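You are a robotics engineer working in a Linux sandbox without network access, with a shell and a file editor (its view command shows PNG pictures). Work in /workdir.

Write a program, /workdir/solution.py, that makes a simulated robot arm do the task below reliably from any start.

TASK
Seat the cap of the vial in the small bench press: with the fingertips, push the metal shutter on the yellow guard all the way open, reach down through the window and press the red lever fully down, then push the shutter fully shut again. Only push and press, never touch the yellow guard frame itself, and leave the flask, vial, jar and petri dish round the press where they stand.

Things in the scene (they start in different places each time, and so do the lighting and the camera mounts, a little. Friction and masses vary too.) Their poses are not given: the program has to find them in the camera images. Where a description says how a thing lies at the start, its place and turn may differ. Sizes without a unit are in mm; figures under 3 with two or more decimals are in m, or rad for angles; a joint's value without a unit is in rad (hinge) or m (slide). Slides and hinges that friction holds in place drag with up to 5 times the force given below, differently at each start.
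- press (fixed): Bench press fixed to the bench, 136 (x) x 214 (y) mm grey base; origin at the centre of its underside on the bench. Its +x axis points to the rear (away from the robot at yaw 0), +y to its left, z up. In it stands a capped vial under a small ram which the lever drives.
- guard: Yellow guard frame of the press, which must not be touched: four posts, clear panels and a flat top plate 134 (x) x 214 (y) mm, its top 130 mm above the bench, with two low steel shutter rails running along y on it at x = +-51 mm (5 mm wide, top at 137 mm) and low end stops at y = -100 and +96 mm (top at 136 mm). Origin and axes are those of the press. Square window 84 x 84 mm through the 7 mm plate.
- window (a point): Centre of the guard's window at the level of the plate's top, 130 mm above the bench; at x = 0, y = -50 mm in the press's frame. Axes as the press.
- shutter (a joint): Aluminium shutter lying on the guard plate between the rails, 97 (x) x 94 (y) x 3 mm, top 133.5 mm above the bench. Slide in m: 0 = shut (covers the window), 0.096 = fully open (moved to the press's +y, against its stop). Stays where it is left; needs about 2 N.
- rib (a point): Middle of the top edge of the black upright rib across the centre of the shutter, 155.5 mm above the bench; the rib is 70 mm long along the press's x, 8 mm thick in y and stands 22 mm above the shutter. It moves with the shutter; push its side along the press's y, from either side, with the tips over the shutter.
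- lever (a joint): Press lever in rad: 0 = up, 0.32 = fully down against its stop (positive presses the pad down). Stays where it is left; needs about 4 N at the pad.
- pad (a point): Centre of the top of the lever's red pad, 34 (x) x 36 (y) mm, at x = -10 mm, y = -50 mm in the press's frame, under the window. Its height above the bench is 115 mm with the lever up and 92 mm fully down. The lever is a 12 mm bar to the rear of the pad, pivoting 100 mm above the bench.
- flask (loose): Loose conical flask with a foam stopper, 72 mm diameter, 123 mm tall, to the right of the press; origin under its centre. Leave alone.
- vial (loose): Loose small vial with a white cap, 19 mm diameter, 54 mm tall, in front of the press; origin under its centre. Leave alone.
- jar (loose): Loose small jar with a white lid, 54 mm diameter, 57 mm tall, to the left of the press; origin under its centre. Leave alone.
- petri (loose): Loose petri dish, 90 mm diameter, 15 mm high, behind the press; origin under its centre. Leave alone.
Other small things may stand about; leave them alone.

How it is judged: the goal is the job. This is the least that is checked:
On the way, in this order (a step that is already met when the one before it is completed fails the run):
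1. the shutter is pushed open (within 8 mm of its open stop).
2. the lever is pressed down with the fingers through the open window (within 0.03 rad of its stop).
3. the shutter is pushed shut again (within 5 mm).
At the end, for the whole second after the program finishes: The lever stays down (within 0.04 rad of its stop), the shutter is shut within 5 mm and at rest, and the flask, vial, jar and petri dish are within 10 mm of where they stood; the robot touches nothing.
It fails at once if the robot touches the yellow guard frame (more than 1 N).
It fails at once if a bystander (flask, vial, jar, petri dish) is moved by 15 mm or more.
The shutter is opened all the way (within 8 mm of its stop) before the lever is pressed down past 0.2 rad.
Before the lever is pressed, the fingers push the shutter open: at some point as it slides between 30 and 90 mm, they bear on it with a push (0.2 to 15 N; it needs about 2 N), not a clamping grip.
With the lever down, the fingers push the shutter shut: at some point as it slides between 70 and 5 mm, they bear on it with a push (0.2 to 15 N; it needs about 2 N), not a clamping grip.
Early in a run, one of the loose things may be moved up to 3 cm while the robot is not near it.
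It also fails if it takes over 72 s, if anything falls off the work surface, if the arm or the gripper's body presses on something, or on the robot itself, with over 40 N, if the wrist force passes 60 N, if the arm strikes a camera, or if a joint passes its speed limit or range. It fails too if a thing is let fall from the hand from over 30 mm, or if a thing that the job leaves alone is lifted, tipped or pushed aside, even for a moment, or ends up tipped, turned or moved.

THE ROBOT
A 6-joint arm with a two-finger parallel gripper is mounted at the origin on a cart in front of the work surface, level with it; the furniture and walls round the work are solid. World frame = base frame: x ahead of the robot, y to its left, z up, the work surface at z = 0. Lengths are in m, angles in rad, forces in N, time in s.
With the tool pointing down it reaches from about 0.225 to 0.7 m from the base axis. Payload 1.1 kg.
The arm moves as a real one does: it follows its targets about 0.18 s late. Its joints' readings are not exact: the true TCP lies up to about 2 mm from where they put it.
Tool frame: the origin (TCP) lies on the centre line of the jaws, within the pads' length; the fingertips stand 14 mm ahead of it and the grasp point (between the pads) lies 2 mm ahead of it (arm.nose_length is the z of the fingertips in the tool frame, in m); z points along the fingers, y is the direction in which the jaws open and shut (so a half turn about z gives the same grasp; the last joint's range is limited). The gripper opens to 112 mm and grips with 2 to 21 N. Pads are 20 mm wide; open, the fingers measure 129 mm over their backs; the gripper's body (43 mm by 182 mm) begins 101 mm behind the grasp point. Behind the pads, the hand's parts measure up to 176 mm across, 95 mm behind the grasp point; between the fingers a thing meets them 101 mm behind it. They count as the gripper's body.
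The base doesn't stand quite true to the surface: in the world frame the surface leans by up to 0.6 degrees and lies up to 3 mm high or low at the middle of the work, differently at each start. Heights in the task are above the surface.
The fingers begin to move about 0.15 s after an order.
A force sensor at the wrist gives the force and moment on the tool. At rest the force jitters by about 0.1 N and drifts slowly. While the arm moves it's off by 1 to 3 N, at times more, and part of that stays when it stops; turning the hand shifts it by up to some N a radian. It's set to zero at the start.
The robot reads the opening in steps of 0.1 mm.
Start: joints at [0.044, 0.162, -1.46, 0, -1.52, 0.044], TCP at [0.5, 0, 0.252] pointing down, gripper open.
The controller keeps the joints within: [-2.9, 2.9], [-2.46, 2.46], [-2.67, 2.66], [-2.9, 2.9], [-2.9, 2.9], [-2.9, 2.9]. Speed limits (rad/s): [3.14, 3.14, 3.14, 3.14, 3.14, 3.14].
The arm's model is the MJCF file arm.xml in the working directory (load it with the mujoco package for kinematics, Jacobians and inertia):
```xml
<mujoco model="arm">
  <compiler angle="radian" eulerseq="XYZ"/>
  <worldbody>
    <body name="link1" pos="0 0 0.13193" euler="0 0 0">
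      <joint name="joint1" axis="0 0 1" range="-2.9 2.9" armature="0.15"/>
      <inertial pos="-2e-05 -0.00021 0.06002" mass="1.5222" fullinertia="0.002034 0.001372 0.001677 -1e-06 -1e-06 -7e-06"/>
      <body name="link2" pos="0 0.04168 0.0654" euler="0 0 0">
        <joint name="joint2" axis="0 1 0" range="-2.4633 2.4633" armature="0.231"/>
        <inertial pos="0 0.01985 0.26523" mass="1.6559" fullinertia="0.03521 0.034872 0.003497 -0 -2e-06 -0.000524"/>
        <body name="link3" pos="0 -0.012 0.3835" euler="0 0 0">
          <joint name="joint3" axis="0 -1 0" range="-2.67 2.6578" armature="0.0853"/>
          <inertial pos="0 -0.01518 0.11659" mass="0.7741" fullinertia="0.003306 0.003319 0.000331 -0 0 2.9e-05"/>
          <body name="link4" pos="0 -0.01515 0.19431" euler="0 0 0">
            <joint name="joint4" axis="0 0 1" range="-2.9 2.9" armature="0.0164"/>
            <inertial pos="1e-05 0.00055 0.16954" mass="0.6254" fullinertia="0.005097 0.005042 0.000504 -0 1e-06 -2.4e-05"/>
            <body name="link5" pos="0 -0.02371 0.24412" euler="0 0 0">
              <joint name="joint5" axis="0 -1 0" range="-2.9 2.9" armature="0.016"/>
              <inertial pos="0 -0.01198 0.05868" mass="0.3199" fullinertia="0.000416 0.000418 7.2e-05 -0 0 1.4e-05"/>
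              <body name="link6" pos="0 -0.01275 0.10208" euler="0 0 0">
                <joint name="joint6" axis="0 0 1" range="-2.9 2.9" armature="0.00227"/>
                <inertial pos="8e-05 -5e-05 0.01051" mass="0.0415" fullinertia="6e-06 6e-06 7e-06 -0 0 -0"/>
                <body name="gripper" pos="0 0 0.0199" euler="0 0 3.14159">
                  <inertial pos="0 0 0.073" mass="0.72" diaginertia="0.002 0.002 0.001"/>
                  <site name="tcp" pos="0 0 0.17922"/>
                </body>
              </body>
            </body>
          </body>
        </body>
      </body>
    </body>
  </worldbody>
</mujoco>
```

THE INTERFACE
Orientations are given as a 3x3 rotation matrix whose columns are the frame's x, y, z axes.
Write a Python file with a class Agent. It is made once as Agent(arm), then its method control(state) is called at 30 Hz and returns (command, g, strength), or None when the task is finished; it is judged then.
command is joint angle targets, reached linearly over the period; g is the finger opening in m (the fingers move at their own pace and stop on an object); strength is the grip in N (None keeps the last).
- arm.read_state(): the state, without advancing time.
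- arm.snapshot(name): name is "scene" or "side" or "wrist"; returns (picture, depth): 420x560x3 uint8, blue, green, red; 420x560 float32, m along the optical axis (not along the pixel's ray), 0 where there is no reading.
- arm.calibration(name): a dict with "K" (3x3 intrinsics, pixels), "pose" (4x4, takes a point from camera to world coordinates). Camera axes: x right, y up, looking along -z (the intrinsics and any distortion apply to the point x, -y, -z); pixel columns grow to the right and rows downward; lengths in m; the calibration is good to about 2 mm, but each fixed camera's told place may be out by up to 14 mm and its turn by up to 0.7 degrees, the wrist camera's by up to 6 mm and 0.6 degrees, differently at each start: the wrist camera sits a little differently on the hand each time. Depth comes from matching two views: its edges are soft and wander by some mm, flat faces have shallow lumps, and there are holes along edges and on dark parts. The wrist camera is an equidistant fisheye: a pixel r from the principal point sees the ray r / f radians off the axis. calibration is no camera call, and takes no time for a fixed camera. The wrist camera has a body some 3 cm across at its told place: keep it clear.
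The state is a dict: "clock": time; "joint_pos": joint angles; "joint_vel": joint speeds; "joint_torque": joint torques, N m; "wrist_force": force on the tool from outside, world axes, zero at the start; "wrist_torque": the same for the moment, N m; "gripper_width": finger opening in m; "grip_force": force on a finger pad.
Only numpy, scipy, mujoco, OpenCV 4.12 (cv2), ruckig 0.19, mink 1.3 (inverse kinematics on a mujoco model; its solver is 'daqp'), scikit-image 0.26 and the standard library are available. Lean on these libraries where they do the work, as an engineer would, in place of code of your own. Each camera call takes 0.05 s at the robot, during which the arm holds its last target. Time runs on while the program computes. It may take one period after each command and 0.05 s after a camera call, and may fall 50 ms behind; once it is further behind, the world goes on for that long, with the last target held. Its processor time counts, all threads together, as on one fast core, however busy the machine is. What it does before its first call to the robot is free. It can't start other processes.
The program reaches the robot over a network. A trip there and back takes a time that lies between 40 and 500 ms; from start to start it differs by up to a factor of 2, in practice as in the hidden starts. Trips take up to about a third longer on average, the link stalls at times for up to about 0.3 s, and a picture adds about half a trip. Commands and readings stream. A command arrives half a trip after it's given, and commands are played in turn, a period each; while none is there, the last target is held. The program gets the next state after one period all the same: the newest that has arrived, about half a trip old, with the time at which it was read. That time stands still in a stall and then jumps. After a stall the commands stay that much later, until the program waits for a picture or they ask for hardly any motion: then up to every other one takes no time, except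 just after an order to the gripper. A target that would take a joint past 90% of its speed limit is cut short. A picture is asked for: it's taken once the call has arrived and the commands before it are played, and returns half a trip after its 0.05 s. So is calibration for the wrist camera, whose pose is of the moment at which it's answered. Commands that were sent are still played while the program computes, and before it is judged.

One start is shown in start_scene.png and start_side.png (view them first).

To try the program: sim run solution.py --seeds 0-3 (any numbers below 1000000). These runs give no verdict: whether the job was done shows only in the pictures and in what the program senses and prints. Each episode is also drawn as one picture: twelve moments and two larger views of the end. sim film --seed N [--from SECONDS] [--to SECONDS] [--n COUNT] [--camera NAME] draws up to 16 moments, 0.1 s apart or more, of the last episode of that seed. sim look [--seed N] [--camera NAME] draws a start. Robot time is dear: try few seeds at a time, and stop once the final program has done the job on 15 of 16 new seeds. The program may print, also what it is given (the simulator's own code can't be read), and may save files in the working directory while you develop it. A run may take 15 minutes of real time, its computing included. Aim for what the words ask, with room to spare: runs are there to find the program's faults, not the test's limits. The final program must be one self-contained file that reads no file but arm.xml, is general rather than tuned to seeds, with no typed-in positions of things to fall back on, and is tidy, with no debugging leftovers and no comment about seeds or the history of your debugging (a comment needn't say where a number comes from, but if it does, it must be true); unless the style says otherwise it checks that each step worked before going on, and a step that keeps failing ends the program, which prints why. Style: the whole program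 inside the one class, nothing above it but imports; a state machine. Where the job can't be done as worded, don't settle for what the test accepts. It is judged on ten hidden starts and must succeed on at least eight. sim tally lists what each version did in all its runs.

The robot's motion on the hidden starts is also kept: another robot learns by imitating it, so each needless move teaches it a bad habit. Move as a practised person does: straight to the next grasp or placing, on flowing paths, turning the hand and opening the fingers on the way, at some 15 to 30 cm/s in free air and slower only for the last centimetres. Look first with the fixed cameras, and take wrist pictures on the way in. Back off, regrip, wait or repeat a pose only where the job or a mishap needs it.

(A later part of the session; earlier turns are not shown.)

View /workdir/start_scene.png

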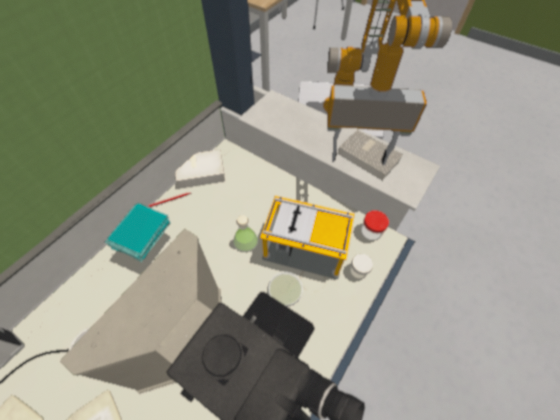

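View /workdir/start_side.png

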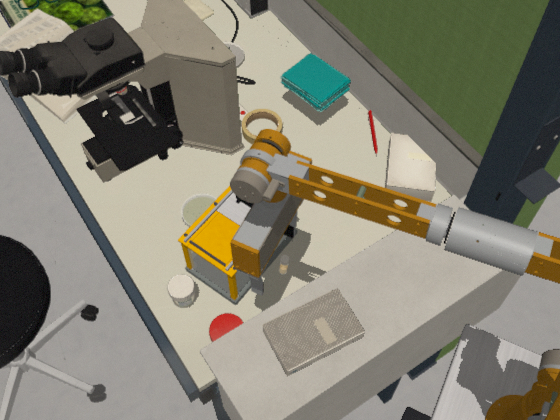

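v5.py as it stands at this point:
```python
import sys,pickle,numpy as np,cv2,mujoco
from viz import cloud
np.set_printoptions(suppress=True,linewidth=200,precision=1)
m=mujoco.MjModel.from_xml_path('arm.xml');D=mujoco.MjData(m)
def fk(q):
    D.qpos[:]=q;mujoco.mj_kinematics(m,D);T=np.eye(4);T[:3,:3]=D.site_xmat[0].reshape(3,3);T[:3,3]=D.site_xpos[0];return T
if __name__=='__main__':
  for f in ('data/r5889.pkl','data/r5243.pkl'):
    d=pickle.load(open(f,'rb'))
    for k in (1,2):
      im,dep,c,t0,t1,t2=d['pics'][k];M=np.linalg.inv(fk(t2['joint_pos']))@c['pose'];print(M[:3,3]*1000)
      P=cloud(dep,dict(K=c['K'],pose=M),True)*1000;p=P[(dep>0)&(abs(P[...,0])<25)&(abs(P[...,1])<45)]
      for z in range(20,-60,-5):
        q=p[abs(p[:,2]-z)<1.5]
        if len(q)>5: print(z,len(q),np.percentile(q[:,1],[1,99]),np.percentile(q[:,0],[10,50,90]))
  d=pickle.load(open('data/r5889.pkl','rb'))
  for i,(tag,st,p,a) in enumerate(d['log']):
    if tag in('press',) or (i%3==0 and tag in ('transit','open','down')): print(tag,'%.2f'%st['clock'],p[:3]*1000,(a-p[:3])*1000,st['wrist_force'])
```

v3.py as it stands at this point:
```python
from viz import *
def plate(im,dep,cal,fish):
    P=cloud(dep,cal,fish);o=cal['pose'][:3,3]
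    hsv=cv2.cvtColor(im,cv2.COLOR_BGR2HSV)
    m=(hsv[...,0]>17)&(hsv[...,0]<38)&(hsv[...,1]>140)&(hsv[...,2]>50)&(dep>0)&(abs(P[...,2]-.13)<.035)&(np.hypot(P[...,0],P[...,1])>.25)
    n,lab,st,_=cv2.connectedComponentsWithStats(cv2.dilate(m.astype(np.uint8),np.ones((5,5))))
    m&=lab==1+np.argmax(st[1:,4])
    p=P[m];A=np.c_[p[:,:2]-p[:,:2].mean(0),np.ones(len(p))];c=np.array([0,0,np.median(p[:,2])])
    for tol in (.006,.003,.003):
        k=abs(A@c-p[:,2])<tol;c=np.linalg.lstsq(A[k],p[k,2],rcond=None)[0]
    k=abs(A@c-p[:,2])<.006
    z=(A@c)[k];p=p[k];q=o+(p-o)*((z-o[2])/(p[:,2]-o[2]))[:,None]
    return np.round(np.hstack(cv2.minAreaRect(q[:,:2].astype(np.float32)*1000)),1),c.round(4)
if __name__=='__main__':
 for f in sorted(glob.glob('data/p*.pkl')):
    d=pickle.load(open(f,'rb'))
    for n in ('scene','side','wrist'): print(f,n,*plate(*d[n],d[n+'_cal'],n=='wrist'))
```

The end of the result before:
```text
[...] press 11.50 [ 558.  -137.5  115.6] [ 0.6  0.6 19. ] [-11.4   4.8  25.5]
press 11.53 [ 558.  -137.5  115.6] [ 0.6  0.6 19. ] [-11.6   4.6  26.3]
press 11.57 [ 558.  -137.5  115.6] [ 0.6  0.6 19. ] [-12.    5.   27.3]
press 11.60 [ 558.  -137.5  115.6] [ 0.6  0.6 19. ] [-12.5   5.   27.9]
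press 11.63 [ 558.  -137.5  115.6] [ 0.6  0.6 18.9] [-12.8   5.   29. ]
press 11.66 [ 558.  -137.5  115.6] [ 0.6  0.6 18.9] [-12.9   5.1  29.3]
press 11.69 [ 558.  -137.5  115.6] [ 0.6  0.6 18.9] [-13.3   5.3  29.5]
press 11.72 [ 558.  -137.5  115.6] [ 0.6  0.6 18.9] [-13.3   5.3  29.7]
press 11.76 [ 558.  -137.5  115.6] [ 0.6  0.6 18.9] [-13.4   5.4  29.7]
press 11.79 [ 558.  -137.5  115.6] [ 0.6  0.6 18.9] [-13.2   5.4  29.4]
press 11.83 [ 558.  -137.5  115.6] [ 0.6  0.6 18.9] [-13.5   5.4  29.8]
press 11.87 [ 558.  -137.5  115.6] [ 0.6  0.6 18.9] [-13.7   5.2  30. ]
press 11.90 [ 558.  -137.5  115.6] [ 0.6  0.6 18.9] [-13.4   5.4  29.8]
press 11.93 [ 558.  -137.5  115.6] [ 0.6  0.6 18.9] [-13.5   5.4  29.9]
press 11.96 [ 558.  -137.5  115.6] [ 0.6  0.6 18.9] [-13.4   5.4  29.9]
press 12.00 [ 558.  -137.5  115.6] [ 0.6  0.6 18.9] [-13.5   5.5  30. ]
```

```bash
cd /workdir; cat > v6.py <<'E'
from v5 import *
out=[]
for f in ('data/r5889.pkl','data/r5243.pkl'):
    d=pickle.load(open(f,'rb'))
    im,dep,c,t0,t1,t2=d['pics'][1];M=np.linalg.inv(fk(t2['joint_pos']))@c['pose']
    P=cloud(dep,dict(K=c['K'],pose=M),True)*1000
    a=cv2.resize((np.clip((im[225:400,200:340]/255.)**.6,0,1)*255).astype(np.uint8),None,fx=3,fy=3,interpolation=0)
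    m=(dep>0)&(abs(P[...,0])<40)&(abs(P[...,1])<60)&(P[...,2]<30)
    v=np.zeros((525,420,3),np.uint8)
    for p,col in zip(P[m],im[m]):
        cc=tuple(int(x) for x in cv2.applyColorMap(np.uint8([[np.clip((p[0]+15)*8,0,255)]]),cv2.COLORMAP_TURBO)[0,0])
        cv2.circle(v,(int(130+p[1]*4),int(420+p[2]*4)),1,cc,-1);cv2.circle(v,(int(330+p[0]*4),int(420+p[2]*4)),0,(255,255,255),-1)
    for z in range(-100,30,10): v[420+z*4,::4]=120
    v[420+56]=(0,0,255);v[::3,130]=200;v[::3,330]=200
    out.append(np.hstack([a,v]))
    L=[l for l in d['log'] if l[0]=='press'];print(L[-1][3]*1000,L[-1][2]*1000,L[-1][1]['wrist_force'],d['o'])
cv2.imwrite('data/v.png',np.vstack(out))
E
python v6.py
```

View /workdir/data/v.png

```text
[ 558.6 -136.9  134.6] [ 558.  -137.5  115.6 -453.8] [-13.5   5.5  30. ] [ 0.6 -0.1  0. ]
[ 477.7 -134.1  135.7] [  475.8  -133.6   115.9 -1686. ] [-16.4   4.7  33.9] [ 0.5 -0.1  0. ]
```

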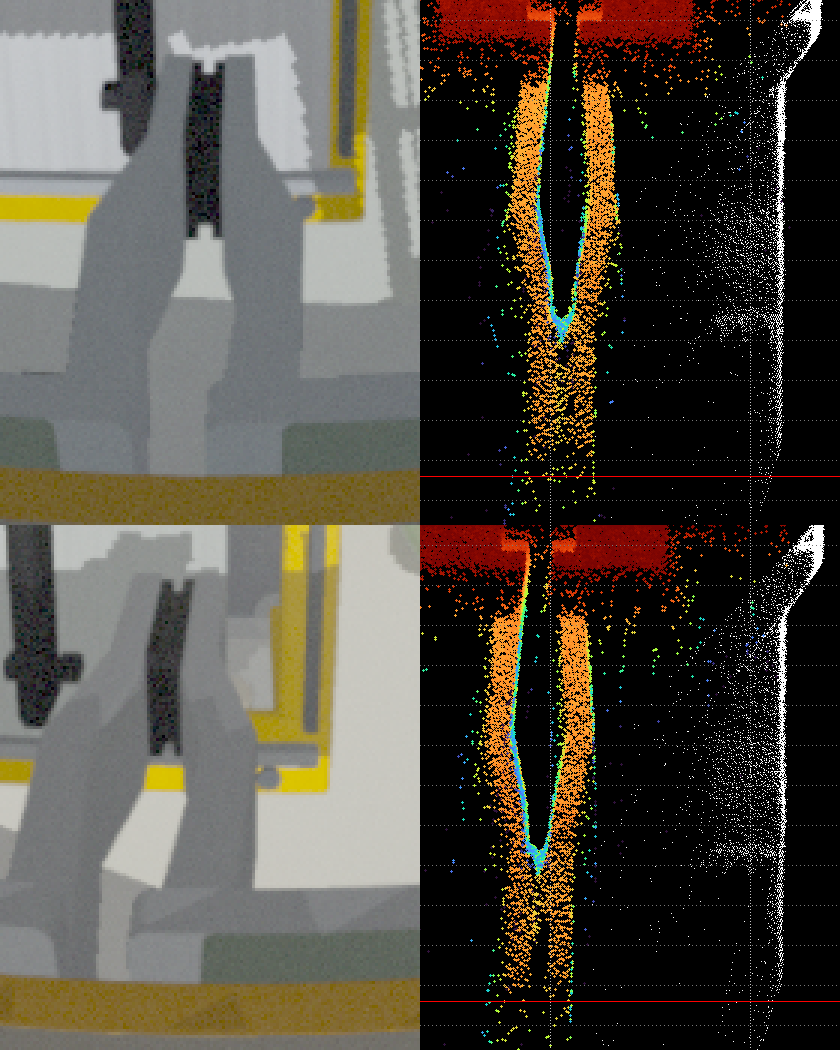

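```bash
cd /workdir; cat > solution.py <<'E'
import cv2
import mink
import mujoco
import numpy as np
import ruckig
from scipy.spatial.transform import Rotation


class Agent:
    """Opens the guard's shutter, presses the lever and shuts the shutter, with closed fingertips.

    A state machine. Each state is a method that may look and may plan one stroke of the hand,
    and returns the state to enter when that stroke has ended:

        locate -> inspect -> open -> check_open -> press -> check_press -> shut -> withdraw
        -> check_shut -> done

    A step that fails is tried again; after TRIES failures the program prints why and ends.
    Lengths are in m. Positions of the hand are those of the fingertips.
    """

    PERIOD = 1 / 30
    TRIES = 3
    GRIP = 10.0

    # The press, in its own frame.
    PLATE_SIZE = np.array([0.134, 0.214])
    PLATE_Z = 0.130
    WINDOW_Y, WINDOW_HALF = -0.050, 0.042
    RIB_SHUT, RIB_OPEN = -0.050, 0.046
    RIB_HALF, RIB_HALF_LENGTH, RIB_Z = 0.004, 0.035, 0.1555
    PAD_X, PAD_UP, PAD_DOWN = -0.010, 0.115, 0.092
    LEVER_TURN = 0.32

    # Half size of the closed fingertips, along the tool's x and y.
    TIP_X, TIP_Y = 0.0075, 0.0085

    # Where the tips work.
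    PUSH_Z = 0.143              # beside the rib, above the shutter and the rails
    CLEAR_Z = 0.172             # passing over the rib
    LOOK_Z = 0.185              # the wrist camera sees the whole plate
    RUN_UP = 0.014              # gap to the rib when coming down beside it
    PRESS_X = PAD_X - 0.004     # the tips' rear edge bears on the tilting pad, near its middle

    # Motion.
    FREE_SPEED, PUSH_SPEED, PRESS_SPEED, FEEL_SPEED = 0.26, 0.12, 0.07, 0.025
    ACCEL, JERK, BRAKE, CORNER_ACCEL = 0.9, 9.0, 0.45, 0.7
    TURN_RADIUS = 0.15          # length of path that counts as one radian of turning

    # Touch.
    BUMP_FORCE, MAX_FORCE = 12.0, 42.0
    STOP_RISE, STOP_SLACK = 4.0, 0.0005     # at a stop the force rises while the tips stand still
    STOP_WINDOW = 0.005         # how far short of its expected place a stop is believed
    OVERTRAVEL = 0.035          # the arm yields under load, so its target must run past a stop
    SHUTTER_TOLERANCE = 0.0035

    def __init__(self, arm):
        self.arm = arm
        self.nose = arm.nose_length
        self.model = mujoco.MjModel.from_xml_path("arm.xml")
        self.data = mujoco.MjData(self.model)
        self.config = mink.Configuration(self.model)
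        self.task = mink.FrameTask("tcp", "site", position_cost=1.0, orientation_cost=0.3)
        self.timer = ruckig.Ruckig(1, self.PERIOD)

        self.phase = "locate"
        self.failures = {}
        self.state = None
        self.tip = None             # measured position of the tips
        self.force = None           # force on the tool, less the sensor's offset
        self.force_offset = np.zeros(3)
        self.target = None          # commanded x, y, z, yaw of the tips
        self.stroke = None          # the motion under way
        self.outcome = None         # how the last one ended: "end", "stop", "bump" or "overload"

        self.rays = {}              # per camera, each pixel's ray at unit depth
        self.mount = None           # wrist camera in the tool frame
        self.depth_scale = 1.0
        self.origin = None          # the press's frame
        self.axes = None
        self.yaw = None             # the hand's yaw, jaws along the shutter's travel
        self.rib_y = None
        self.pad_z = None

    def control(self, state):
        self.state = state
        self.tip = self.tool_pose(state["joint_pos"])[:3] @ [0, 0, self.nose, 1]
        self.force = state["wrist_force"] - self.force_offset
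        if self.stroke is not None:
            self.outcome = self.stroke_outcome()
            if self.outcome is not None:
                self.stroke = None
        while self.stroke is None:
            if self.phase == "done":
                return None
            self.phase = getattr(self, "state_" + self.phase)()
        self.advance_stroke()
        return self.solve_joints(), 0.0, self.GRIP

    # ------------------------------------------------------------------ states

    def state_locate(self):
        """Find the press from afar and carry the hand over the shutter, closing the fingers."""
        if self.mount is None:
            tool = self.tool_pose(self.state["joint_pos"])
            self.config.update(self.state["joint_pos"])
            self.target = np.append(self.tip, np.arctan2(tool[1, 0], tool[0, 0]))
            camera = self.arm.calibration("wrist")
            self.mount = np.linalg.inv(tool) @ camera["pose"]
            self.rays["wrist"] = self.pixel_rays(camera["K"], fisheye=True)
        for name in ("scene", "side", "wrist"):
            plate = self.find_plate(self.look(name))
            if plate is not None:
                centre, yaw, _ = plate
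                self.set_press(np.append(centre[:2], 0.0), yaw)
                self.rib_y = self.RIB_SHUT
                self.move([self.leg(0, self.beside_rib(+1), self.LOOK_Z)])
                return "inspect"
        return self.retry("locate", "no camera shows the guard's plate", "locate")

    def state_inspect(self):
        """Measure the press and the rib from close by."""
        if self.outcome != "end":
            return self.give_up("the hand met something on its way to the press")
        view = self.look("wrist")
        if not self.align_to_fingers(view):
            self.move([self.leg(*self.to_press(self.target[:3]))], wait=0.3)
            return self.retry("inspect", "the closed fingers are not in view", "inspect")
        view = self.cloud(view)
        plate = self.find_plate(view)
        if plate is None:
            return self.retry("inspect", "the wrist camera does not show the whole plate", "locate")
        centre, yaw, scale = plate
        self.depth_scale *= scale
        self.set_press(centre - [0, 0, self.PLATE_Z], yaw)
        self.seen_z = self.origin[2]
        self.origin[2] /= 2         # camera and told bench height are about equally trustworthy
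        self.force_offset = view["state"]["wrist_force"]
        self.rib_y = self.find_rib(self.cloud(view))
        if self.rib_y is None:
            return self.retry("inspect", "the shutter's rib is not in view", "inspect")
        return "open"

    def state_open(self):
        self.push_shutter(+1, self.RIB_OPEN, [])
        return "check_open"

    def state_check_open(self):
        """The shutter must be seen at its stop, and the pad in the window."""
        view = self.look("wrist")
        rib_y, self.pad_z = self.find_rib(view), self.find_pad(view)
        if self.outcome != "stop" or rib_y is None or rib_y < self.RIB_OPEN - self.SHUTTER_TOLERANCE:
            why = f"the shutter did not reach its open stop ({self.outcome}, rib at {rib_y})"
        elif self.pad_z is None:
            why = "the red pad is not in view through the window"
        else:
            self.rib_y = self.RIB_OPEN
            return "press"
        self.leave_rib(+1)
        return self.retry("open", why, "inspect")

    def state_press(self):
        x, y = self.PRESS_X, self.WINDOW_Y
        edge_rise = (x + self.TIP_X - self.PAD_X) * np.tan(self.LEVER_TURN)
        self.push([self.leg(x, y, self.PUSH_Z + 0.005, corner=0.020)],
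                  start=(x, y, self.PAD_UP + 0.004), stop=(x, y, self.PAD_DOWN + edge_rise),
                  speed=self.PRESS_SPEED)
        return "check_press"

    def state_check_press(self):
        """The tips must have met a hard stop at the depth of the lever's."""
        if self.outcome == "stop":
            return "shut"
        depth = self.to_press(self.tip)[2]
        self.move([self.leg(self.PRESS_X, self.WINDOW_Y, self.PUSH_Z + 0.005)])
        return self.retry("press", f"the lever did not reach its stop ({self.outcome}, "
                                   f"tips at {depth:.3f} m)", "press")

    def state_shut(self):
        """Rise, pass over the rib and push it back."""
        x, y, z = self.to_press(self.target[:3])
        rise = [self.leg(x, y, self.CLEAR_Z, corner=0.035)] if z < self.PLATE_Z else []
        self.push_shutter(-1, self.RIB_SHUT, rise)
        return "withdraw"

    def state_withdraw(self):
        self.shut_outcome = self.outcome
        self.leave_rib(-1)
        return "check_shut"

    def state_check_shut(self):
        rib_y = self.find_rib(self.look("wrist"))
        if rib_y is None:
            return self.retry("verify", "the shutter's rib is not in view", "check_shut")
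        if rib_y > self.RIB_SHUT + self.SHUTTER_TOLERANCE:
            self.rib_y = rib_y
            return self.retry("shut", f"the shutter is {rib_y - self.RIB_SHUT:.4f} m open", "shut")
        print("Done: shutter opened, lever pressed to its stop, shutter shut.")
        return "done"

    def retry(self, step, why, phase):
        self.failures[step] = self.failures.get(step, 0) + 1
        if self.failures[step] >= self.TRIES:
            return self.give_up(why)
        print(f"Trying again: {why}.")
        return phase

    def give_up(self, why):
        print(f"Giving up: {why}.")
        return "done"

    # ------------------------------------------------------------------ strokes

    def beside_rib(self, direction):
        """The y at which the tips come down to push the rib in the given direction."""
        return self.rib_y - direction * (self.RIB_HALF + self.TIP_Y + self.RUN_UP)

    def push_shutter(self, direction, rib_goal, legs):
        y = self.beside_rib(direction)
        legs = legs + [self.leg(0, y, self.CLEAR_Z, corner=0.012),
                       self.leg(0, y, self.PUSH_Z, corner=0.010)]
        self.push(legs, start=(0, y + direction * self.RUN_UP * 0.8, self.PUSH_Z),
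                  stop=(0, rib_goal - direction * (self.RIB_HALF + self.TIP_Y), self.PUSH_Z),
                  speed=self.PUSH_SPEED)

    def leave_rib(self, direction):
        """Back away from the rib, so as not to drag it, and rise."""
        y = self.to_press(self.tip)[1] - direction * 0.012
        z = self.to_press(self.tip)[2]
        self.move([self.leg(0, y, z, corner=0.012), self.leg(0, y, self.LOOK_Z)])

    def push(self, legs, start, stop, speed):
        """Follow the legs, then push from start towards stop until a hard stop is felt."""
        start, stop = np.array(start), np.array(stop)
        along = (stop - start) / np.linalg.norm(stop - start)
        self.move(legs + [self.leg(*start),
                          self.leg(*(stop - 0.004 * along), speed=speed),
                          self.leg(*(stop + self.OVERTRAVEL * along), speed=self.FEEL_SPEED)],
                  wait=0.4)
        self.stroke["push"] = {"start": self.to_world(start), "along": self.axes @ along,
                               "length": np.linalg.norm(stop - start), "felt": []}

    def leg(self, x, y, z, speed=FREE_SPEED, corner=0.0):
        """A straight run to a point in the press's frame, whose end is rounded into the next."""
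        return np.append(self.to_world([x, y, z]), self.yaw), speed, corner

    def move(self, legs, wait=0.0):
        """Start a stroke along the legs; it ends `wait` s after its last target is sent."""
        weights = np.array([1, 1, 1, self.TURN_RADIUS])
        knots = [self.target * weights] + [leg[0] * weights for leg in legs]
        points, limits = [knots[0]], [legs[0][1]]
        for i, (_, speed, corner) in enumerate(legs, start=1):
            here = knots[i]
            back, ahead = points[-1] - here, knots[min(i + 1, len(legs))] - here
            entry = here + back * min(1.0, corner / (np.linalg.norm(back) + 1e-9))
            leave = here + ahead * min(0.6, corner / (np.linalg.norm(ahead) + 1e-9))
            u = np.linspace(0, 1, 21)[1:, None]
            points += list(points[-1] + u * (entry - points[-1]))
            points += list((1 - u) ** 2 * entry + 2 * u * (1 - u) * here + u ** 2 * leave)
            limits += [speed] * (2 * len(u))
        points = np.array(points)
        reached = np.append(0, np.cumsum(np.linalg.norm(np.diff(points, axis=0), axis=1) + 1e-9))
        arc = np.linspace(0, reached[-1], int(reached[-1] / 0.001) + 3)
        points = np.column_stack([np.interp(arc, reached, column) for column in points.T])
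        bend = np.linalg.norm(np.gradient(np.gradient(points, arc, axis=0), arc, axis=0), axis=1)
        limits = np.minimum(np.array(limits)[np.searchsorted(reached, arc).clip(max=len(limits) - 1)],
                            np.sqrt(self.CORNER_ACCEL / (bend + 1e-9)).clip(min=self.FEEL_SPEED))

        progress = ruckig.InputParameter(1)
        progress.current_position, progress.target_position = [0.0], [arc[-1]]
        progress.max_acceleration, progress.max_jerk = [self.ACCEL], [self.JERK]
        self.timer.reset()
        self.stroke = {"arc": arc, "points": points / weights, "limits": limits, "progress": progress,
                       "sent": False, "wait": wait, "unloaded": False, "push": None}

    def advance_stroke(self):
        """Move the target one period along the path, braking in time for its slow parts."""
        stroke = self.stroke
        if stroke["sent"]:
            stroke["wait"] -= self.PERIOD
            return
        progress, arc = stroke["progress"], stroke["arc"]
        gap = arc - progress.current_position[0]
        ahead = gap >= -0.001
        room = (gap[ahead] - 2 * self.PERIOD * progress.current_velocity[0]).clip(min=0)
        progress.max_velocity = [np.sqrt(stroke["limits"][ahead] ** 2 + 2 * self.BRAKE * room).min()]
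        step = ruckig.OutputParameter(1)
        stroke["sent"] = self.timer.update(progress, step) == ruckig.Result.Finished
        step.pass_to_input(progress)
        self.target = np.array([np.interp(step.new_position[0], arc, c) for c in stroke["points"].T])

    def stroke_outcome(self):
        """Why the stroke ends now, or None if it goes on."""
        stroke, push = self.stroke, self.stroke["push"]
        load = np.linalg.norm(self.force)
        pushing = False
        if push is not None:
            offset = self.tip - push["start"]
            travel = offset @ push["along"]
            pushing = travel > -0.004 and np.linalg.norm(offset - travel * push["along"]) < 0.010
        if pushing:
            effort = -self.force @ push["along"]
            push["felt"].append((travel, effort))
            stalled = [f for s, f in push["felt"] if s > travel - self.STOP_SLACK]
            if (travel > push["length"] - self.STOP_WINDOW and len(stalled) >= 4
                    and min(stalled[-2:]) > np.median(stalled[:3]) + self.STOP_RISE):
                return "stop"
        stroke["unloaded"] |= load < self.BUMP_FORCE / 2
        if stroke["unloaded"] and load > (self.MAX_FORCE if pushing else self.BUMP_FORCE):
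            return "overload" if pushing else "bump"
        return "end" if stroke["sent"] and stroke["wait"] <= 0 else None

    # ------------------------------------------------------------------ kinematics

    def tool_pose(self, joints):
        self.data.qpos[:] = joints
        mujoco.mj_kinematics(self.model, self.data)
        site = self.data.site("tcp")
        pose = np.eye(4)
        pose[:3, :3], pose[:3, 3] = site.xmat.reshape(3, 3), site.xpos
        return pose

    def solve_joints(self):
        """Joint angles that put the tips on the target, pointing down."""
        turn = mink.SO3.from_z_radians(self.target[3]) @ mink.SO3.from_x_radians(np.pi)
        tcp = self.target[:3] + [0, 0, self.nose]
        self.task.set_target(mink.SE3.from_rotation_and_translation(turn, tcp))
        for _ in range(3):
            change = mink.solve_ik(self.config, [self.task], 1.0, "daqp", damping=1e-5)
            self.config.integrate_inplace(change, 1.0)
        return self.config.q.copy()

    def set_press(self, origin, yaw):
        self.origin, self.axes = origin, Rotation.from_euler("z", yaw).as_matrix()
        self.yaw = self.target[3] + (yaw - self.target[3] + np.pi / 2) % np.pi - np.pi / 2

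    def to_world(self, point):
        return self.origin + self.axes @ point

    def to_press(self, points):
        return (points - self.origin) @ self.axes

    # ------------------------------------------------------------------ vision

    @staticmethod
    def pixel_rays(K, fisheye):
        row, column = np.mgrid[:420, :560].astype(np.float32)
        x, y = (column - float(K[0, 2])) / float(K[0, 0]), (row - float(K[1, 2])) / float(K[1, 1])
        if fisheye:
            angle = np.hypot(x, y) + 1e-9
            x, y = x * np.tan(angle) / angle, y * np.tan(angle) / angle
        return np.dstack([x, -y, -np.ones_like(x)])

    def look(self, name):
        picture, depth = self.arm.snapshot(name)
        view = {"name": name, "hsv": cv2.cvtColor(picture, cv2.COLOR_BGR2HSV), "depth": depth}
        if name == "wrist":
            view["state"] = self.arm.read_state()
            view["tool"] = self.tool_pose(view["state"]["joint_pos"])
        else:
            camera = self.arm.calibration(name)
            self.rays[name] = self.pixel_rays(camera["K"], fisheye=False)
            view["pose"] = camera["pose"]
        return self.cloud(view)

    def cloud(self, view):
        """Add each pixel's world point to the view, by the present calibration."""
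        local = self.rays[view["name"]] * view["depth"][..., None]
        if view["name"] == "wrist":
            local *= self.depth_scale
            view["pose"] = view["tool"] @ self.mount
            view["in_tool"] = cv2.transform(local, self.mount[:3])
        view["points"] = cv2.transform(local, view["pose"][:3])
        return view

    def fingers_mask(self, view):
        box = cv2.inRange(view["in_tool"], (-0.02, -0.025, -0.09), (0.02, 0.025, self.nose - 0.008))
        return (box > 0) & (view["depth"] > 0)

    def align_to_fingers(self, view):
        """Correct the wrist camera's place on the hand, so that it sees the fingers where they are."""
        points = view["in_tool"][self.fingers_mask(view)]
        points = points[points[:, 2] > self.nose - 0.030]
        if view["state"]["gripper_width"] > 0.003 or len(points) < 100:
            return False
        face_x = np.median(points[:, 0])
        face = points[np.abs(points[:, 0] - face_x) < 0.0015]
        self.mount[:2, 3] -= face_x - self.TIP_X, np.percentile(face[:, 1], [10, 90]).mean()
        return True

    def find_plate(self, view):
        """Centre and yaw of the guard's top, and the factor that makes its size right; or None."""
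        points, eye = view["points"], view["pose"][:3, 3]
        yellow = cv2.inRange(view["hsv"], (17, 140, 40), (37, 255, 255)) > 0
        rows, columns = np.nonzero(yellow & (view["depth"] > 0)
                                   & (np.abs(points[..., 2] - self.PLATE_Z) < 0.035))
        found = points[rows, columns]
        distance = np.hypot(found[:, 0], found[:, 1])
        keep = (distance > 0.2) & (distance < 0.9)
        rows, columns, found = rows[keep], columns[keep], found[keep]
        if len(found) < 200:
            return None

        # The largest yellow patch on a map seen from above, bridged across the rails.
        cells = ((found[:, :2] - found[:, :2].min(0)) / 0.004).astype(int)
        seen = np.zeros(cells.max(0) + 1, np.uint8)
        seen[tuple(cells.T)] = 1
        _, labels, stats, _ = cv2.connectedComponentsWithStats(cv2.dilate(seen, np.ones((5, 5))))
        patch = labels == 1 + np.argmax(stats[1:, cv2.CC_STAT_AREA])
        yellow_centre = found[:, :2].min(0) + 0.004 * (np.argwhere(patch & (seen > 0)).mean(0) + 0.5)
        keep = patch[tuple(cells.T)]
        rows, columns, found = rows[keep], columns[keep], found[keep]

        design = np.column_stack([found[:, :2], np.ones(len(found))])
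        plane = np.array([0, 0, np.median(found[:, 2])])
        for band in (0.006, 0.003, 0.003):
            keep = np.abs(design @ plane - found[:, 2]) < band
            plane = np.linalg.lstsq(design[keep], found[keep, 2], rcond=None)[0]

        # Depth is soft at edges, so the outline is the colour's, cast onto the plane.
        keep = np.abs(design @ plane - found[:, 2]) < 0.005
        top = np.zeros(yellow.shape, np.uint8)
        top[rows[keep], columns[keep]] = 1
        top = (cv2.dilate(top, np.ones((3, 3))) > 0) & yellow
        rays = self.rays[view["name"]][top] @ view["pose"][:3, :3].T
        normal = np.array([-plane[0], -plane[1], 1])
        outline = eye + rays * ((plane[2] - normal @ eye) / (rays @ normal))[:, None]
        corners = cv2.boxPoints(cv2.minAreaRect(1000 * outline[:, :2].astype(np.float32))) / 1000.0
        short, long = sorted([corners[1] - corners[0], corners[2] - corners[1]], key=np.linalg.norm)
        size = np.linalg.norm([short, long], axis=1)
        if np.abs(size - self.PLATE_SIZE).max() > 0.014:
            return None

        middle = corners.mean(0)
        if (yellow_centre - middle) @ long < 0:     # the shutter hides the yellow on the -y side
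            long = -long
        scale = self.PLATE_SIZE.sum() / size.sum()
        centre = eye + scale * (np.append(middle, plane @ [*middle, 1]) - eye)
        return centre, np.arctan2(-long[0], long[1]), scale

    def press_points(self, view, mask):
        """The masked pixels as points in the press's frame, at the heights the camera gives the plate."""
        points = self.to_press(view["points"][mask & (view["depth"] > 0)])
        points[:, 2] += self.origin[2] - self.seen_z
        return points

    def find_rib(self, view):
        """The rib's y in the press's frame, or None."""
        fingers = cv2.morphologyEx(self.fingers_mask(view).astype(np.uint8), cv2.MORPH_OPEN, np.ones((3, 3)))
        fingers = cv2.dilate(fingers, np.ones((17, 17))) > 0
        high = np.abs(view["points"][..., 2] - self.seen_z - self.RIB_Z) < 0.006
        x, y, _ = self.press_points(view, high & ~fingers).T
        y = y[(np.abs(x) < self.RIB_HALF_LENGTH) & (y > self.RIB_SHUT - 0.015) & (y < self.RIB_OPEN + 0.015)]
        if len(y) < 40:
            return None
        y = y[np.abs(y - np.median(y)) < 2 * self.RIB_HALF]
        return np.percentile(y, [10, 90]).mean() if len(y) >= 40 else None

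    def find_pad(self, view):
        """The height of the red pad under the window, or None."""
        hue, saturation, value = cv2.split(view["hsv"])
        x, y, z = self.press_points(view, ((hue < 9) | (hue > 170)) & (saturation > 120) & (value > 20)).T
        inside = ((np.abs(x) < self.WINDOW_HALF) & (np.abs(y - self.WINDOW_Y) < self.WINDOW_HALF)
                  & (z > self.PAD_DOWN - 0.015))
        return np.median(z[inside]) if inside.sum() > 200 else None
E
cat > dbg_tail.py <<'E'

import pickle, time
_A=Agent
class Agent(_A):
    def __init__(s,arm):
        super().__init__(arm);s.log=[];s.pics=[];s.ph=None
    def look(s,name):
        v=super().look(name);s.pics.append({k:v[k] for k in v if k not in('points','in_tool')});return v
    def find_plate(s,v):
        r=super().find_plate(v);print(' plate',v['name'],r and (np.round(r[0]*1e3,1),round(np.degrees(r[1]),1),round(r[2],4)));return r
    def find_rib(s,v):
        r=super().find_rib(v);print(' rib',r and round(r*1e3,1));return r
    def find_pad(s,v):
        r=super().find_pad(v);print(' pad',r and round(r*1e3,1));return r
    def control(s,st):
        t=time.process_time();ph=s.phase
        r=super().control(st)
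        if s.phase!=ph: print('%.2f'%st['clock'],ph,s.outcome,'tip',np.round(s.to_press(s.tip)*1e3,1),'F',np.round(s.force@s.axes,1),'cpu %.3f'%(time.process_time()-t))
        s.log.append((s.phase,st,s.target.copy(),s.tip.copy(),s.force.copy()))
        if r is None:
            print(' mount',np.round(s.mount[:3,3]*1e3,1),'file %d'%(s.origin[0]*1e4))
            pickle.dump(dict(log=s.log,pics=s.pics,o=s.origin,axes=s.axes,mount=s.mount,scale=s.depth_scale,seen_z=s.seen_z),open('data/d%d.pkl'%(s.origin[0]*1e4),'wb'))
        return r
E
cat > off.py <<'E'
import pickle,glob,numpy as np,time
from solution import Agent
class Arm:
    nose_length=.014
    def snapshot(s,n): return s.d[n]
    def calibration(s,n): return s.d[n+'_cal']
    def read_state(s): return s.d['st']
for f in sorted(glob.glob('data/p*.pkl')):
    a=Arm();a.d=pickle.load(open(f,'rb'));A=Agent(a);t=time.process_time();A.control(a.d['st']);print(time.process_time()-t,[A.find_plate(A.look(n)) for n in('scene','side','wrist')])
for f in ('data/r5889.pkl','data/r5243.pkl'):
  for k in (0,1):
    a=Arm();a.d=pickle.load(open('data/p0_87868.pkl','rb'));A=Agent(a);A.control(a.d['st'])
    im,dep,c,t0,t1,t2=pickle.load(open(f,'rb'))['pics'][k];a.d['wrist']=im,dep;a.d['st']=t1;A.outcome='end';t=time.process_time()
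    print(A.state_inspect(),A.origin,A.seen_z,A.yaw,A.rib_y,A.depth_scale,A.mount[:3,3],time.process_time()-t,t1['joint_vel'].round(3))
E
python off.py
```

```text
0.11010472000000004 [(array([ 0.5351126 , -0.13223661,  0.12626751]), np.float32(-0.5708503), np.float64(0.9959812836135746)), None, (array([ 0.5247638 , -0.13342918,  0.12777556]), np.float32(-0.5823563), np.float64(1.0076539914668707))]
0.05574545800000008 [(array([ 0.52841881, -0.21569475,  0.11905264]), np.float32(-0.10615714), np.float64(1.0031703790683175)), None, (array([ 0.51790848, -0.20940157,  0.13075216]), np.float32(-0.116434954), np.float64(1.0025450824264062))]
0.047880365999999785 [(array([ 0.54670655, -0.19534733,  0.11846245]), np.float32(-0.56810844), np.float64(1.0022226618966228)), None, (array([ 0.54379306, -0.20704898,  0.12947117]), np.float32(-0.5755723), np.float64(0.9990961575549137))]
0.04695122199999968 [(array([ 0.56635427, -0.13930328,  0.14161808]), np.float32(-0.4601645), np.float64(1.002851862666759)), None, (array([ 0.5671792 , -0.14363275,  0.13152406]), np.float32(-0.4509814), np.float64(1.0144438276648025))]
0.05494803600000031 [(array([ 0.61110959, -0.19586418,  0.14053947]), np.float32(-0.89046174), np.float64(0.9984426318041417)), None, (array([ 0.61608866, -0.19350047,  0.12658322]), np.float32(-0.89260966), np.float64(1.005165072385671))]
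0.04743052099999989 [(array([ 0.66001225, -0.16443198,  0.13620305]), np.float32(-0.51543397), np.float64(0.9921873957845464)), None, (array([ 0.65115954, -0.16343846,  0.12678247]), np.float32(-0.53027207), np.float64(0.9966577051529344))]
open [ 0.56958028 -0.14189413  0.00143656] 0.002873114325668613 -0.4589480757713318 -0.04993732666188076 1.014152727621394 [ 0.06967793  0.00739797 -0.16029016] 0.06383889699999967 [-0.034  0.047  0.053  0.001 -0.     0.015]
open [ 0.56842142 -0.13948562  0.00155309] 0.003106182248735656 -0.45108702778816223 -0.050009925504885755 1.0151046206222256 [ 0.06961105  0.00720279 -0.16029016] 0.05234996200000008 [-0.008  0.002  0.     0.     0.004  0.001]
open [ 0.51880944 -0.21656422 -0.00069432] -0.0013886403818164639 -0.11403875797986984 -0.0317891647684109 1.0093039611205585 [ 0.06942003  0.01293861 -0.16029016] 0.052691614 [-0.035  0.058  0.071  0.001 -0.017 -0.044]
open [ 5.18398513e-01 -2.12344628e-01 -1.68482545e-04] -0.00033696509080161086 -0.1147303581237793 -0.031720689586397184 1.0076772959009759 [ 0.06944533  0.01285921 -0.16029016] 0.049800291000000385 [-0.001  0.001  0.    -0.     0.002  0.   ]
```

```bash
cd /workdir; cat > off2.py <<'E'
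exec(open('off.py').read().split('for f in')[0])
from scipy.interpolate import CubicHermiteSpline as H
np.set_printoptions(suppress=True,precision=1)
for f in ('data/r5889.pkl','data/r5243.pkl'):
  for k,dt in ((1,0),(0,0),(0,.025),(0,.05),(0,.075),(0,.1)):
    a=Arm();a.d=pickle.load(open('data/p0_87868.pkl','rb'));A=Agent(a);A.control(a.d['st'])
    im,dep,c,t0,t1,t2=pickle.load(open(f,'rb'))['pics'][k];a.d['wrist']=im,dep
    q=H([t0['clock'],t1['clock']],[t0['joint_pos'],t1['joint_pos']],[t0['joint_vel'],t1['joint_vel']])(t1['clock']-dt)
    a.d['st']=dict(t1,joint_pos=q);A.outcome='end'
    A.state_inspect();print(k,dt,A.origin*1e3,t1['clock']-t0['clock'])
E
python off2.py
```

```text
1 0 [ 568.4 -139.5    1.6] 0.11670000000000025
0 0 [ 569.6 -141.9    1.4] 0.10830000000000006
0 0.025 [ 569.2 -141.1    1.5] 0.10830000000000006
0 0.05 [ 568.7 -140.1    1.6] 0.10830000000000006
0 0.075 [ 568.2 -138.8    1.7] 0.10830000000000006
0 0.1 [ 567.5 -137.2    1.8] 0.10830000000000006
1 0 [ 518.4 -212.3   -0.2] 0.14170000000000016
0 0 [ 518.8 -216.6   -0.7] 0.15000000000000013
0 0.025 [ 518.6 -215.8   -0.6] 0.15000000000000013
0 0.05 [ 518.4 -214.7   -0.6] 0.15000000000000013
0 0.075 [ 518.2 -213.3   -0.5] 0.15000000000000013
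0 0.1 [ 518.  -211.6   -0.3] 0.15000000000000013
```

```bash
cd /workdir; python - <<'E'
s=open('solution.py').read()
s=s.replace('''            view["state"] = self.arm.read_state()
            view["tool"] = self.tool_pose(view["state"]["joint_pos"])
''','''            state = view["state"] = self.arm.read_state()
            view["tool"] = self.tool_pose(state["joint_pos"] - self.PICTURE_AGE * state["joint_vel"])
''')
s=s.replace('''    GRIP = 10.0
''','''    GRIP = 10.0
    PICTURE_AGE = 0.06          # a picture is this much older than the state that comes with it
''')
s=s.replace("self.beside_rib(+1), self.LOOK_Z)])","self.beside_rib(+1), self.LOOK_Z)], wait=0.1)")
open('solution.py','w').write(s)
E
cat solution.py dbg_tail.py > dbg.py; sim run dbg.py --seeds 0-1
```

```text
seed 0: ran (5.16 s)
  peaks (forces smoothed over 0.04 s; joint_speed as a share of its limit): {'wrist_N': 0.11, 'joint_speed': 0.01}
  printed:
     plate scene (array([ 569.4, -140.5,  146.3]), np.float32(-25.7), np.float64(0.9961))
    0.00 locate None tip [-125.7   97.7  235.5] F [0. 0. 0.] cpu 0.132
    Trying again: the closed fingers are not in view.
    Trying again: the closed fingers are not in view.
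     plate wrist (array([ 567.3, -140.9,  131.5]), np.float32(-25.9), np.float64(1.0146))
     rib -49.6
    1.40 inspect end tip [-124.4   98.5  234.7] F [ 0.1  0.2 -0.1] cpu 0.070
     rib -49.4
     pad None
    Trying again: the shutter did not reach its open stop (end, rib at -0.04939355355630927).
    2.02 check_open end tip [-124.3   98.5  234.7] F [-0.   0.2 -0.1] cpu 0.041
     plate wrist (array([ 568.2, -140.9,  131.5]), np.float32(-25.9), np.float64(1.0))
     rib -49.4
    2.22 inspect end tip [-125.    98.2  234.7] F [ 0.1  0.1 -0.1] cpu 0.068
     rib -49.8
     pad None
    Trying again: the shutter did not reach its open stop (end, rib at -0.04979095388853945).
    2.83 check_open end tip [-125.    98.2  234.7] F [ 0.  -0.3 -0.1] cpu 0.038
     plate wrist (array([ 568.2, -140.5,  131.8]), np.float32(-26.0), np.float64(0.9988))
     rib -49.5
    3.02 inspect end tip [-125.1   97.6  234.5] F [ 0.  -0.6  0.2] cpu 0.079
     rib -49.5
     pad None
    Giving up: the shutter did not reach its open stop (end, rib at -0.04953685910706007).
    3.63 check_open end tip [-125.1   97.6  234.5] F [-0.2 -0.3 -0.1] cpu 0.040
     mount [  70.6    7.3 -160.3] file 5681
seed 1: ran (6.65 s)
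  peaks (forces smoothed over 0.04 s; joint_speed as a share of its limit): {'wrist_N': 3.41, 'joint_speed': 0.18}
  printed:
     plate scene (array([ 526.1, -215.2,  116.7]), np.float32(-5.0), np.float64(1.0064))
    0.00 locate None tip [-45.7 212.9 236.7] F [0. 0. 0.] cpu 0.134
    Trying again: the closed fingers are not in view.
    Trying again: the closed fingers are not in view.
     plate wrist (array([ 518. , -211.7,  131. ]), np.float32(-6.7), np.float64(1.0018))
     rib -31.3
    1.47 inspect end tip [-43.8 208.9 236.3] F [0.1 0.2 0.1] cpu 0.082
     rib -31.5
     pad None
    Trying again: the shutter did not reach its open stop (end, rib at -0.03152748227812239).
    2.11 check_open end tip [-43.8 208.9 236.3] F [-0.   0.4 -0. ] cpu 0.038
     plate wrist (array([ 524.5, -210.4,  128.8]), np.float32(-8.5), np.float64(0.9993))
     rib -31.6
    2.69 inspect end tip [-46.7 204.3 237.5] F [-0.4 -0.4  0.6] cpu 0.069
     rib -33.0
     pad None
    Trying again: the shutter did not reach its open stop (end, rib at -0.033034029439293275).
    3.35 check_open end tip [-56.3 205.4 237.4] F [-0.7  0.7  0.7] cpu 0.044
     plate wrist (array([ 528.2, -209.9,  128.9]), np.float32(-8.0), np.float64(0.9987))
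     rib -32.0
    4.00 inspect end tip [-38.3 200.8 237.6] F [-1.5  1.5 -0.1] cpu 0.076
     rib -33.4
     pad None
    Giving up: the shutter did not reach its open stop (end, rib at -0.03343792524763827).
    4.64 check_open end tip [-57.3 205.  237.4] F [-0.4  0.2  0.9] cpu 0.024
     mount [  69.3   12.8 -160.3] file 5282
seed 0 drawn, picture: /workdir/pics/film_10_0.png
seed 1 drawn, picture: /workdir/pics/film_10_1.png
2 run
```

```bash
cd /workdir; python - <<'E'
s=open('solution.py').read()
s=s.replace('''        step = ruckig.OutputParameter(1)
''','')
s=s.replace('''progress, arc = stroke["progress"], stroke["arc"]''','''progress, step, arc = stroke["progress"], stroke["step"], stroke["arc"]''')
s=s.replace('''                       "sent": False,''','''                       "step": ruckig.OutputParameter(1),
                       "sent": False,''')
open('solution.py','w').write(s)
E
cat > off3.py <<'E'
exec(open('off.py').read().split('for f in')[0])
np.set_printoptions(suppress=True,precision=1)
a=Arm();a.d=pickle.load(open('data/p0_87868.pkl','rb'));A=Agent(a);A.control(a.d['st'])
def play(stop=None):
    n=0;p=A.target.copy();out=[]
    while not A.stroke['sent']:
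        A.advance_stroke();q=A.solve_joints();n+=1;v=np.linalg.norm((A.target-p)[:3])*30;p=A.target.copy();x=A.to_press(p[:3])
        err=np.linalg.norm(A.tool_pose(q)[:3]@[0,0,.014,1]-p[:3]);assert err<1e-4,err
        if n%2==0: out.append('%s %d'%(x*1e3,v*1e3))
        if stop and stop(x):break
    A.tip=A.target[:3].copy();print(n/30,' | '.join(out),'\n')
play();A.state_open();play(lambda x:x[1]>.045);A.rib_y=.046;A.state_press();play(lambda x:x[2]<.08);A.state_shut();play(lambda x:x[1]<-.047 and x[2]<.144 and x[0]>-.001);A.state_withdraw();play()
A.move([A.leg(*A.to_press(A.target[:3]))],wait=.3);play()
E
python off3.py
```

```text
1.2333333333333334 [-102.    91.4  233.5] 29 | [-99.6  87.6 232.4] 82 | [-95.5  80.7 230.4] 138 | [-89.4  70.8 227.6] 193 | [-81.9  58.3 224. ] 233 | [-73.8  45.1 220.1] 239 | [-65.8  31.8 216.3] 239 | [-57.7  18.5 212.5] 239 | [-49.7   5.3 208.6] 239 | [-41.6  -8.  204.8] 239 | [-33.6 -21.2 201. ] 239 | [-25.5 -34.5 197.1] 239 | [-17.5 -47.6 193.3] 234 | [-10.5 -59.2 190. ] 198 | [ -5.2 -67.9 187.5] 142 | [ -1.8 -73.5 185.9] 87 | [ -0.3 -76.1 185.1] 33 | [ -0.  -76.5 185. ] 2 

2.3 [ -0.  -76.5 184.6] 11 | [  0.  -76.5 181.5] 59 | [ -0.  -76.5 174.5] 119 | [  0.  -76.5 164.3] 161 | [ -0.  -76.5 153.2] 163 | [  0.  -74.1 144.6] 123 | [  0.  -69.1 143. ] 65 | [  0.  -66.9 143. ] 26 | [  0.  -65.3 143. ] 26 | [  0.  -61.7 143. ] 65 | [ -0.  -54.9 143. ] 110 | [  0. -47. 143.] 119 | [  0. -39. 143.] 119 | [  0. -31. 143.] 119 | [  0. -23. 143.] 119 | [  0. -15. 143.] 119 | [ -0.  -7. 143.] 119 | [  0.   1. 143.] 119 | [ -0.   9. 143.] 119 | [ -0.   16.6 143. ] 108 | [ -0.   21.6 143. ] 62 | [  0.   24.3 143. ] 35 | [ -0.   27.1 143. ] 45 | [  0.   29.9 143. ] 38 | [  0.   30.9 143. ] 6 | [  0.   31.2 143. ] 7 | [ -0.   32.7 143. ] 24 | [ -0.   34.4 143. ] 24 | [ -0.  36. 143.] 24 | [  0.   37.7 143. ] 24 | [ -0.   39.4 143. ] 24 | [ -0.  41. 143.] 24 | [ -0.   42.7 143. ] 24 | [ -0.   44.4 143. ] 24 

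2.2666666666666666 [ -0.1  44.8 143. ] 11 | [ -0.5  41.7 143.2] 59 | [ -1.5  34.8 143.5] 119 | [ -3.1  24.  144.1] 179 | [ -5.2   9.5 144.9] 229 | [ -7.6  -6.3 145.7] 240 | [ -9.7 -21.  146.5] 212 | [-11.4 -32.1 147. ] 154 | [-12.4 -39.3 146.2] 94 | [-13.  -43.2 144.7] 56 | [-13.4 -46.  142.5] 57 | [-13.8 -48.8 138. ] 86 | [-14.  -50.  131.5] 103 | [-14.  -50.  124.2] 109 | [-14.  -50.  118.4] 76 | [-14.  -50.  115.5] 34 | [-14.  -50.  113.5] 32 | [-14.  -50.  109.9] 62 | [-14.  -50.  105.2] 69 | [-14. -50. 101.] 58 | [-14.  -50.   99.1] 17 | [-14.  -50.   98.8] 4 | [-14.  -50.   97.5] 27 | [-14.  -50.   95.1] 34 | [-14.  -50.   93.9] 14 | [-14.  -50.   92.6] 23 | [-14.  -50.   90.9] 24 | [-14.  -50.   89.3] 24 | [-14.  -50.   87.6] 24 | [-14.  -50.   85.9] 24 | [-14.  -50.   84.3] 24 | [-14.  -50.   82.6] 24 | [-14.  -50.   80.9] 24 | [-14.  -50.   79.3] 24 

3.533333333333333 [-14.  -50.   79.7] 11 | [-14.  -50.   82.8] 59 | [-14.  -50.   89.8] 119 | [-14.  -50.  100.8] 179 | [-14.  -50.  115.3] 228 | [-14.  -50.  131.2] 238 | [-13.9 -49.4 145.7] 208 | [-13.6 -46.2 156.2] 149 | [-13.1 -42.3 162.2] 95 | [-12.7 -38.5 165.7] 75 | [-12.1 -33.4 168.6] 95 | [-11.2 -25.6 171.1] 133 | [-10.1 -15.5 172. ] 157 | [ -8.7  -3.2 172. ] 198 | [ -6.9  12.4 172. ] 245 | [ -4.9  29.3 172. ] 254 | [ -3.2  44.7 172. ] 222 | [ -1.8  56.6 172. ] 164 | [ -0.9  64.4 171.6] 103 | [ -0.5  68.3 170. ] 51 | [ -0.3  70.  168.4] 34 | [ -0.1  71.6 165.6] 56 | [ -0.   72.5 160.4] 86 | [  0.   72.5 153.3] 110 | [ -0.   71.3 146.4] 98 | [ -0.   68.4 143.5] 50 | [ -0.   66.8 143.1] 18 | [  0.   65.3 143. ] 26 | [  0.   61.4 143. ] 73 | [  0.   54.3 143. ] 113 | [  0.   46.3 143. ] 119 | [  0.   38.3 143. ] 119 | [  0.   30.3 143. ] 119 | [  0.   22.3 143. ] 119 | [ -0.   14.3 143. ] 119 | [ -0.    6.3 143. ] 119 | [ -0.   -1.7 143. ] 119 | [ -0.   -9.7 143. ] 119 | [  0.  -17.7 143. ] 118 | [  0.  -24.2 143. ] 88 | [ -0.  -27.5 143. ] 38 | [  0.  -29.2 143. ] 23 | [  0.  -31.8 143. ] 46 | [  0.  -35.3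 143. ] 51 | [ -0.  -37.2 143. ] 18 | [ -0.  -37.2 143. ] 3 | [ -0.  -37.6 143. ] 12 | [ -0.  -39.2 143. ] 24 | [  0.  -40.8 143. ] 24 | [  0.  -42.5 143. ] 24 | [  0.  -44.2 143. ] 24 | [ -0.  -45.8 143. ] 24 | [ -0.  -47.5 143. ] 24 

0.7333333333333333 [ -0.  -47.1 143. ] 11 | [ -0.  -44.  143.3] 58 | [  0.  -38.9 145.7] 91 | [ -0.  -36.  150.8] 85 | [ -0.  -35.5 155.4] 66 | [ -0.  -35.5 160.6] 85 | [ -0.  -35.5 168.2] 120 | [ -0.  -35.5 176.3] 119 | [ -0.  -35.5 182.4] 78 | [ -0.  -35.5 184.8] 22 | [ -0.  -35.5 185. ] 0 

0.03333333333333333
```

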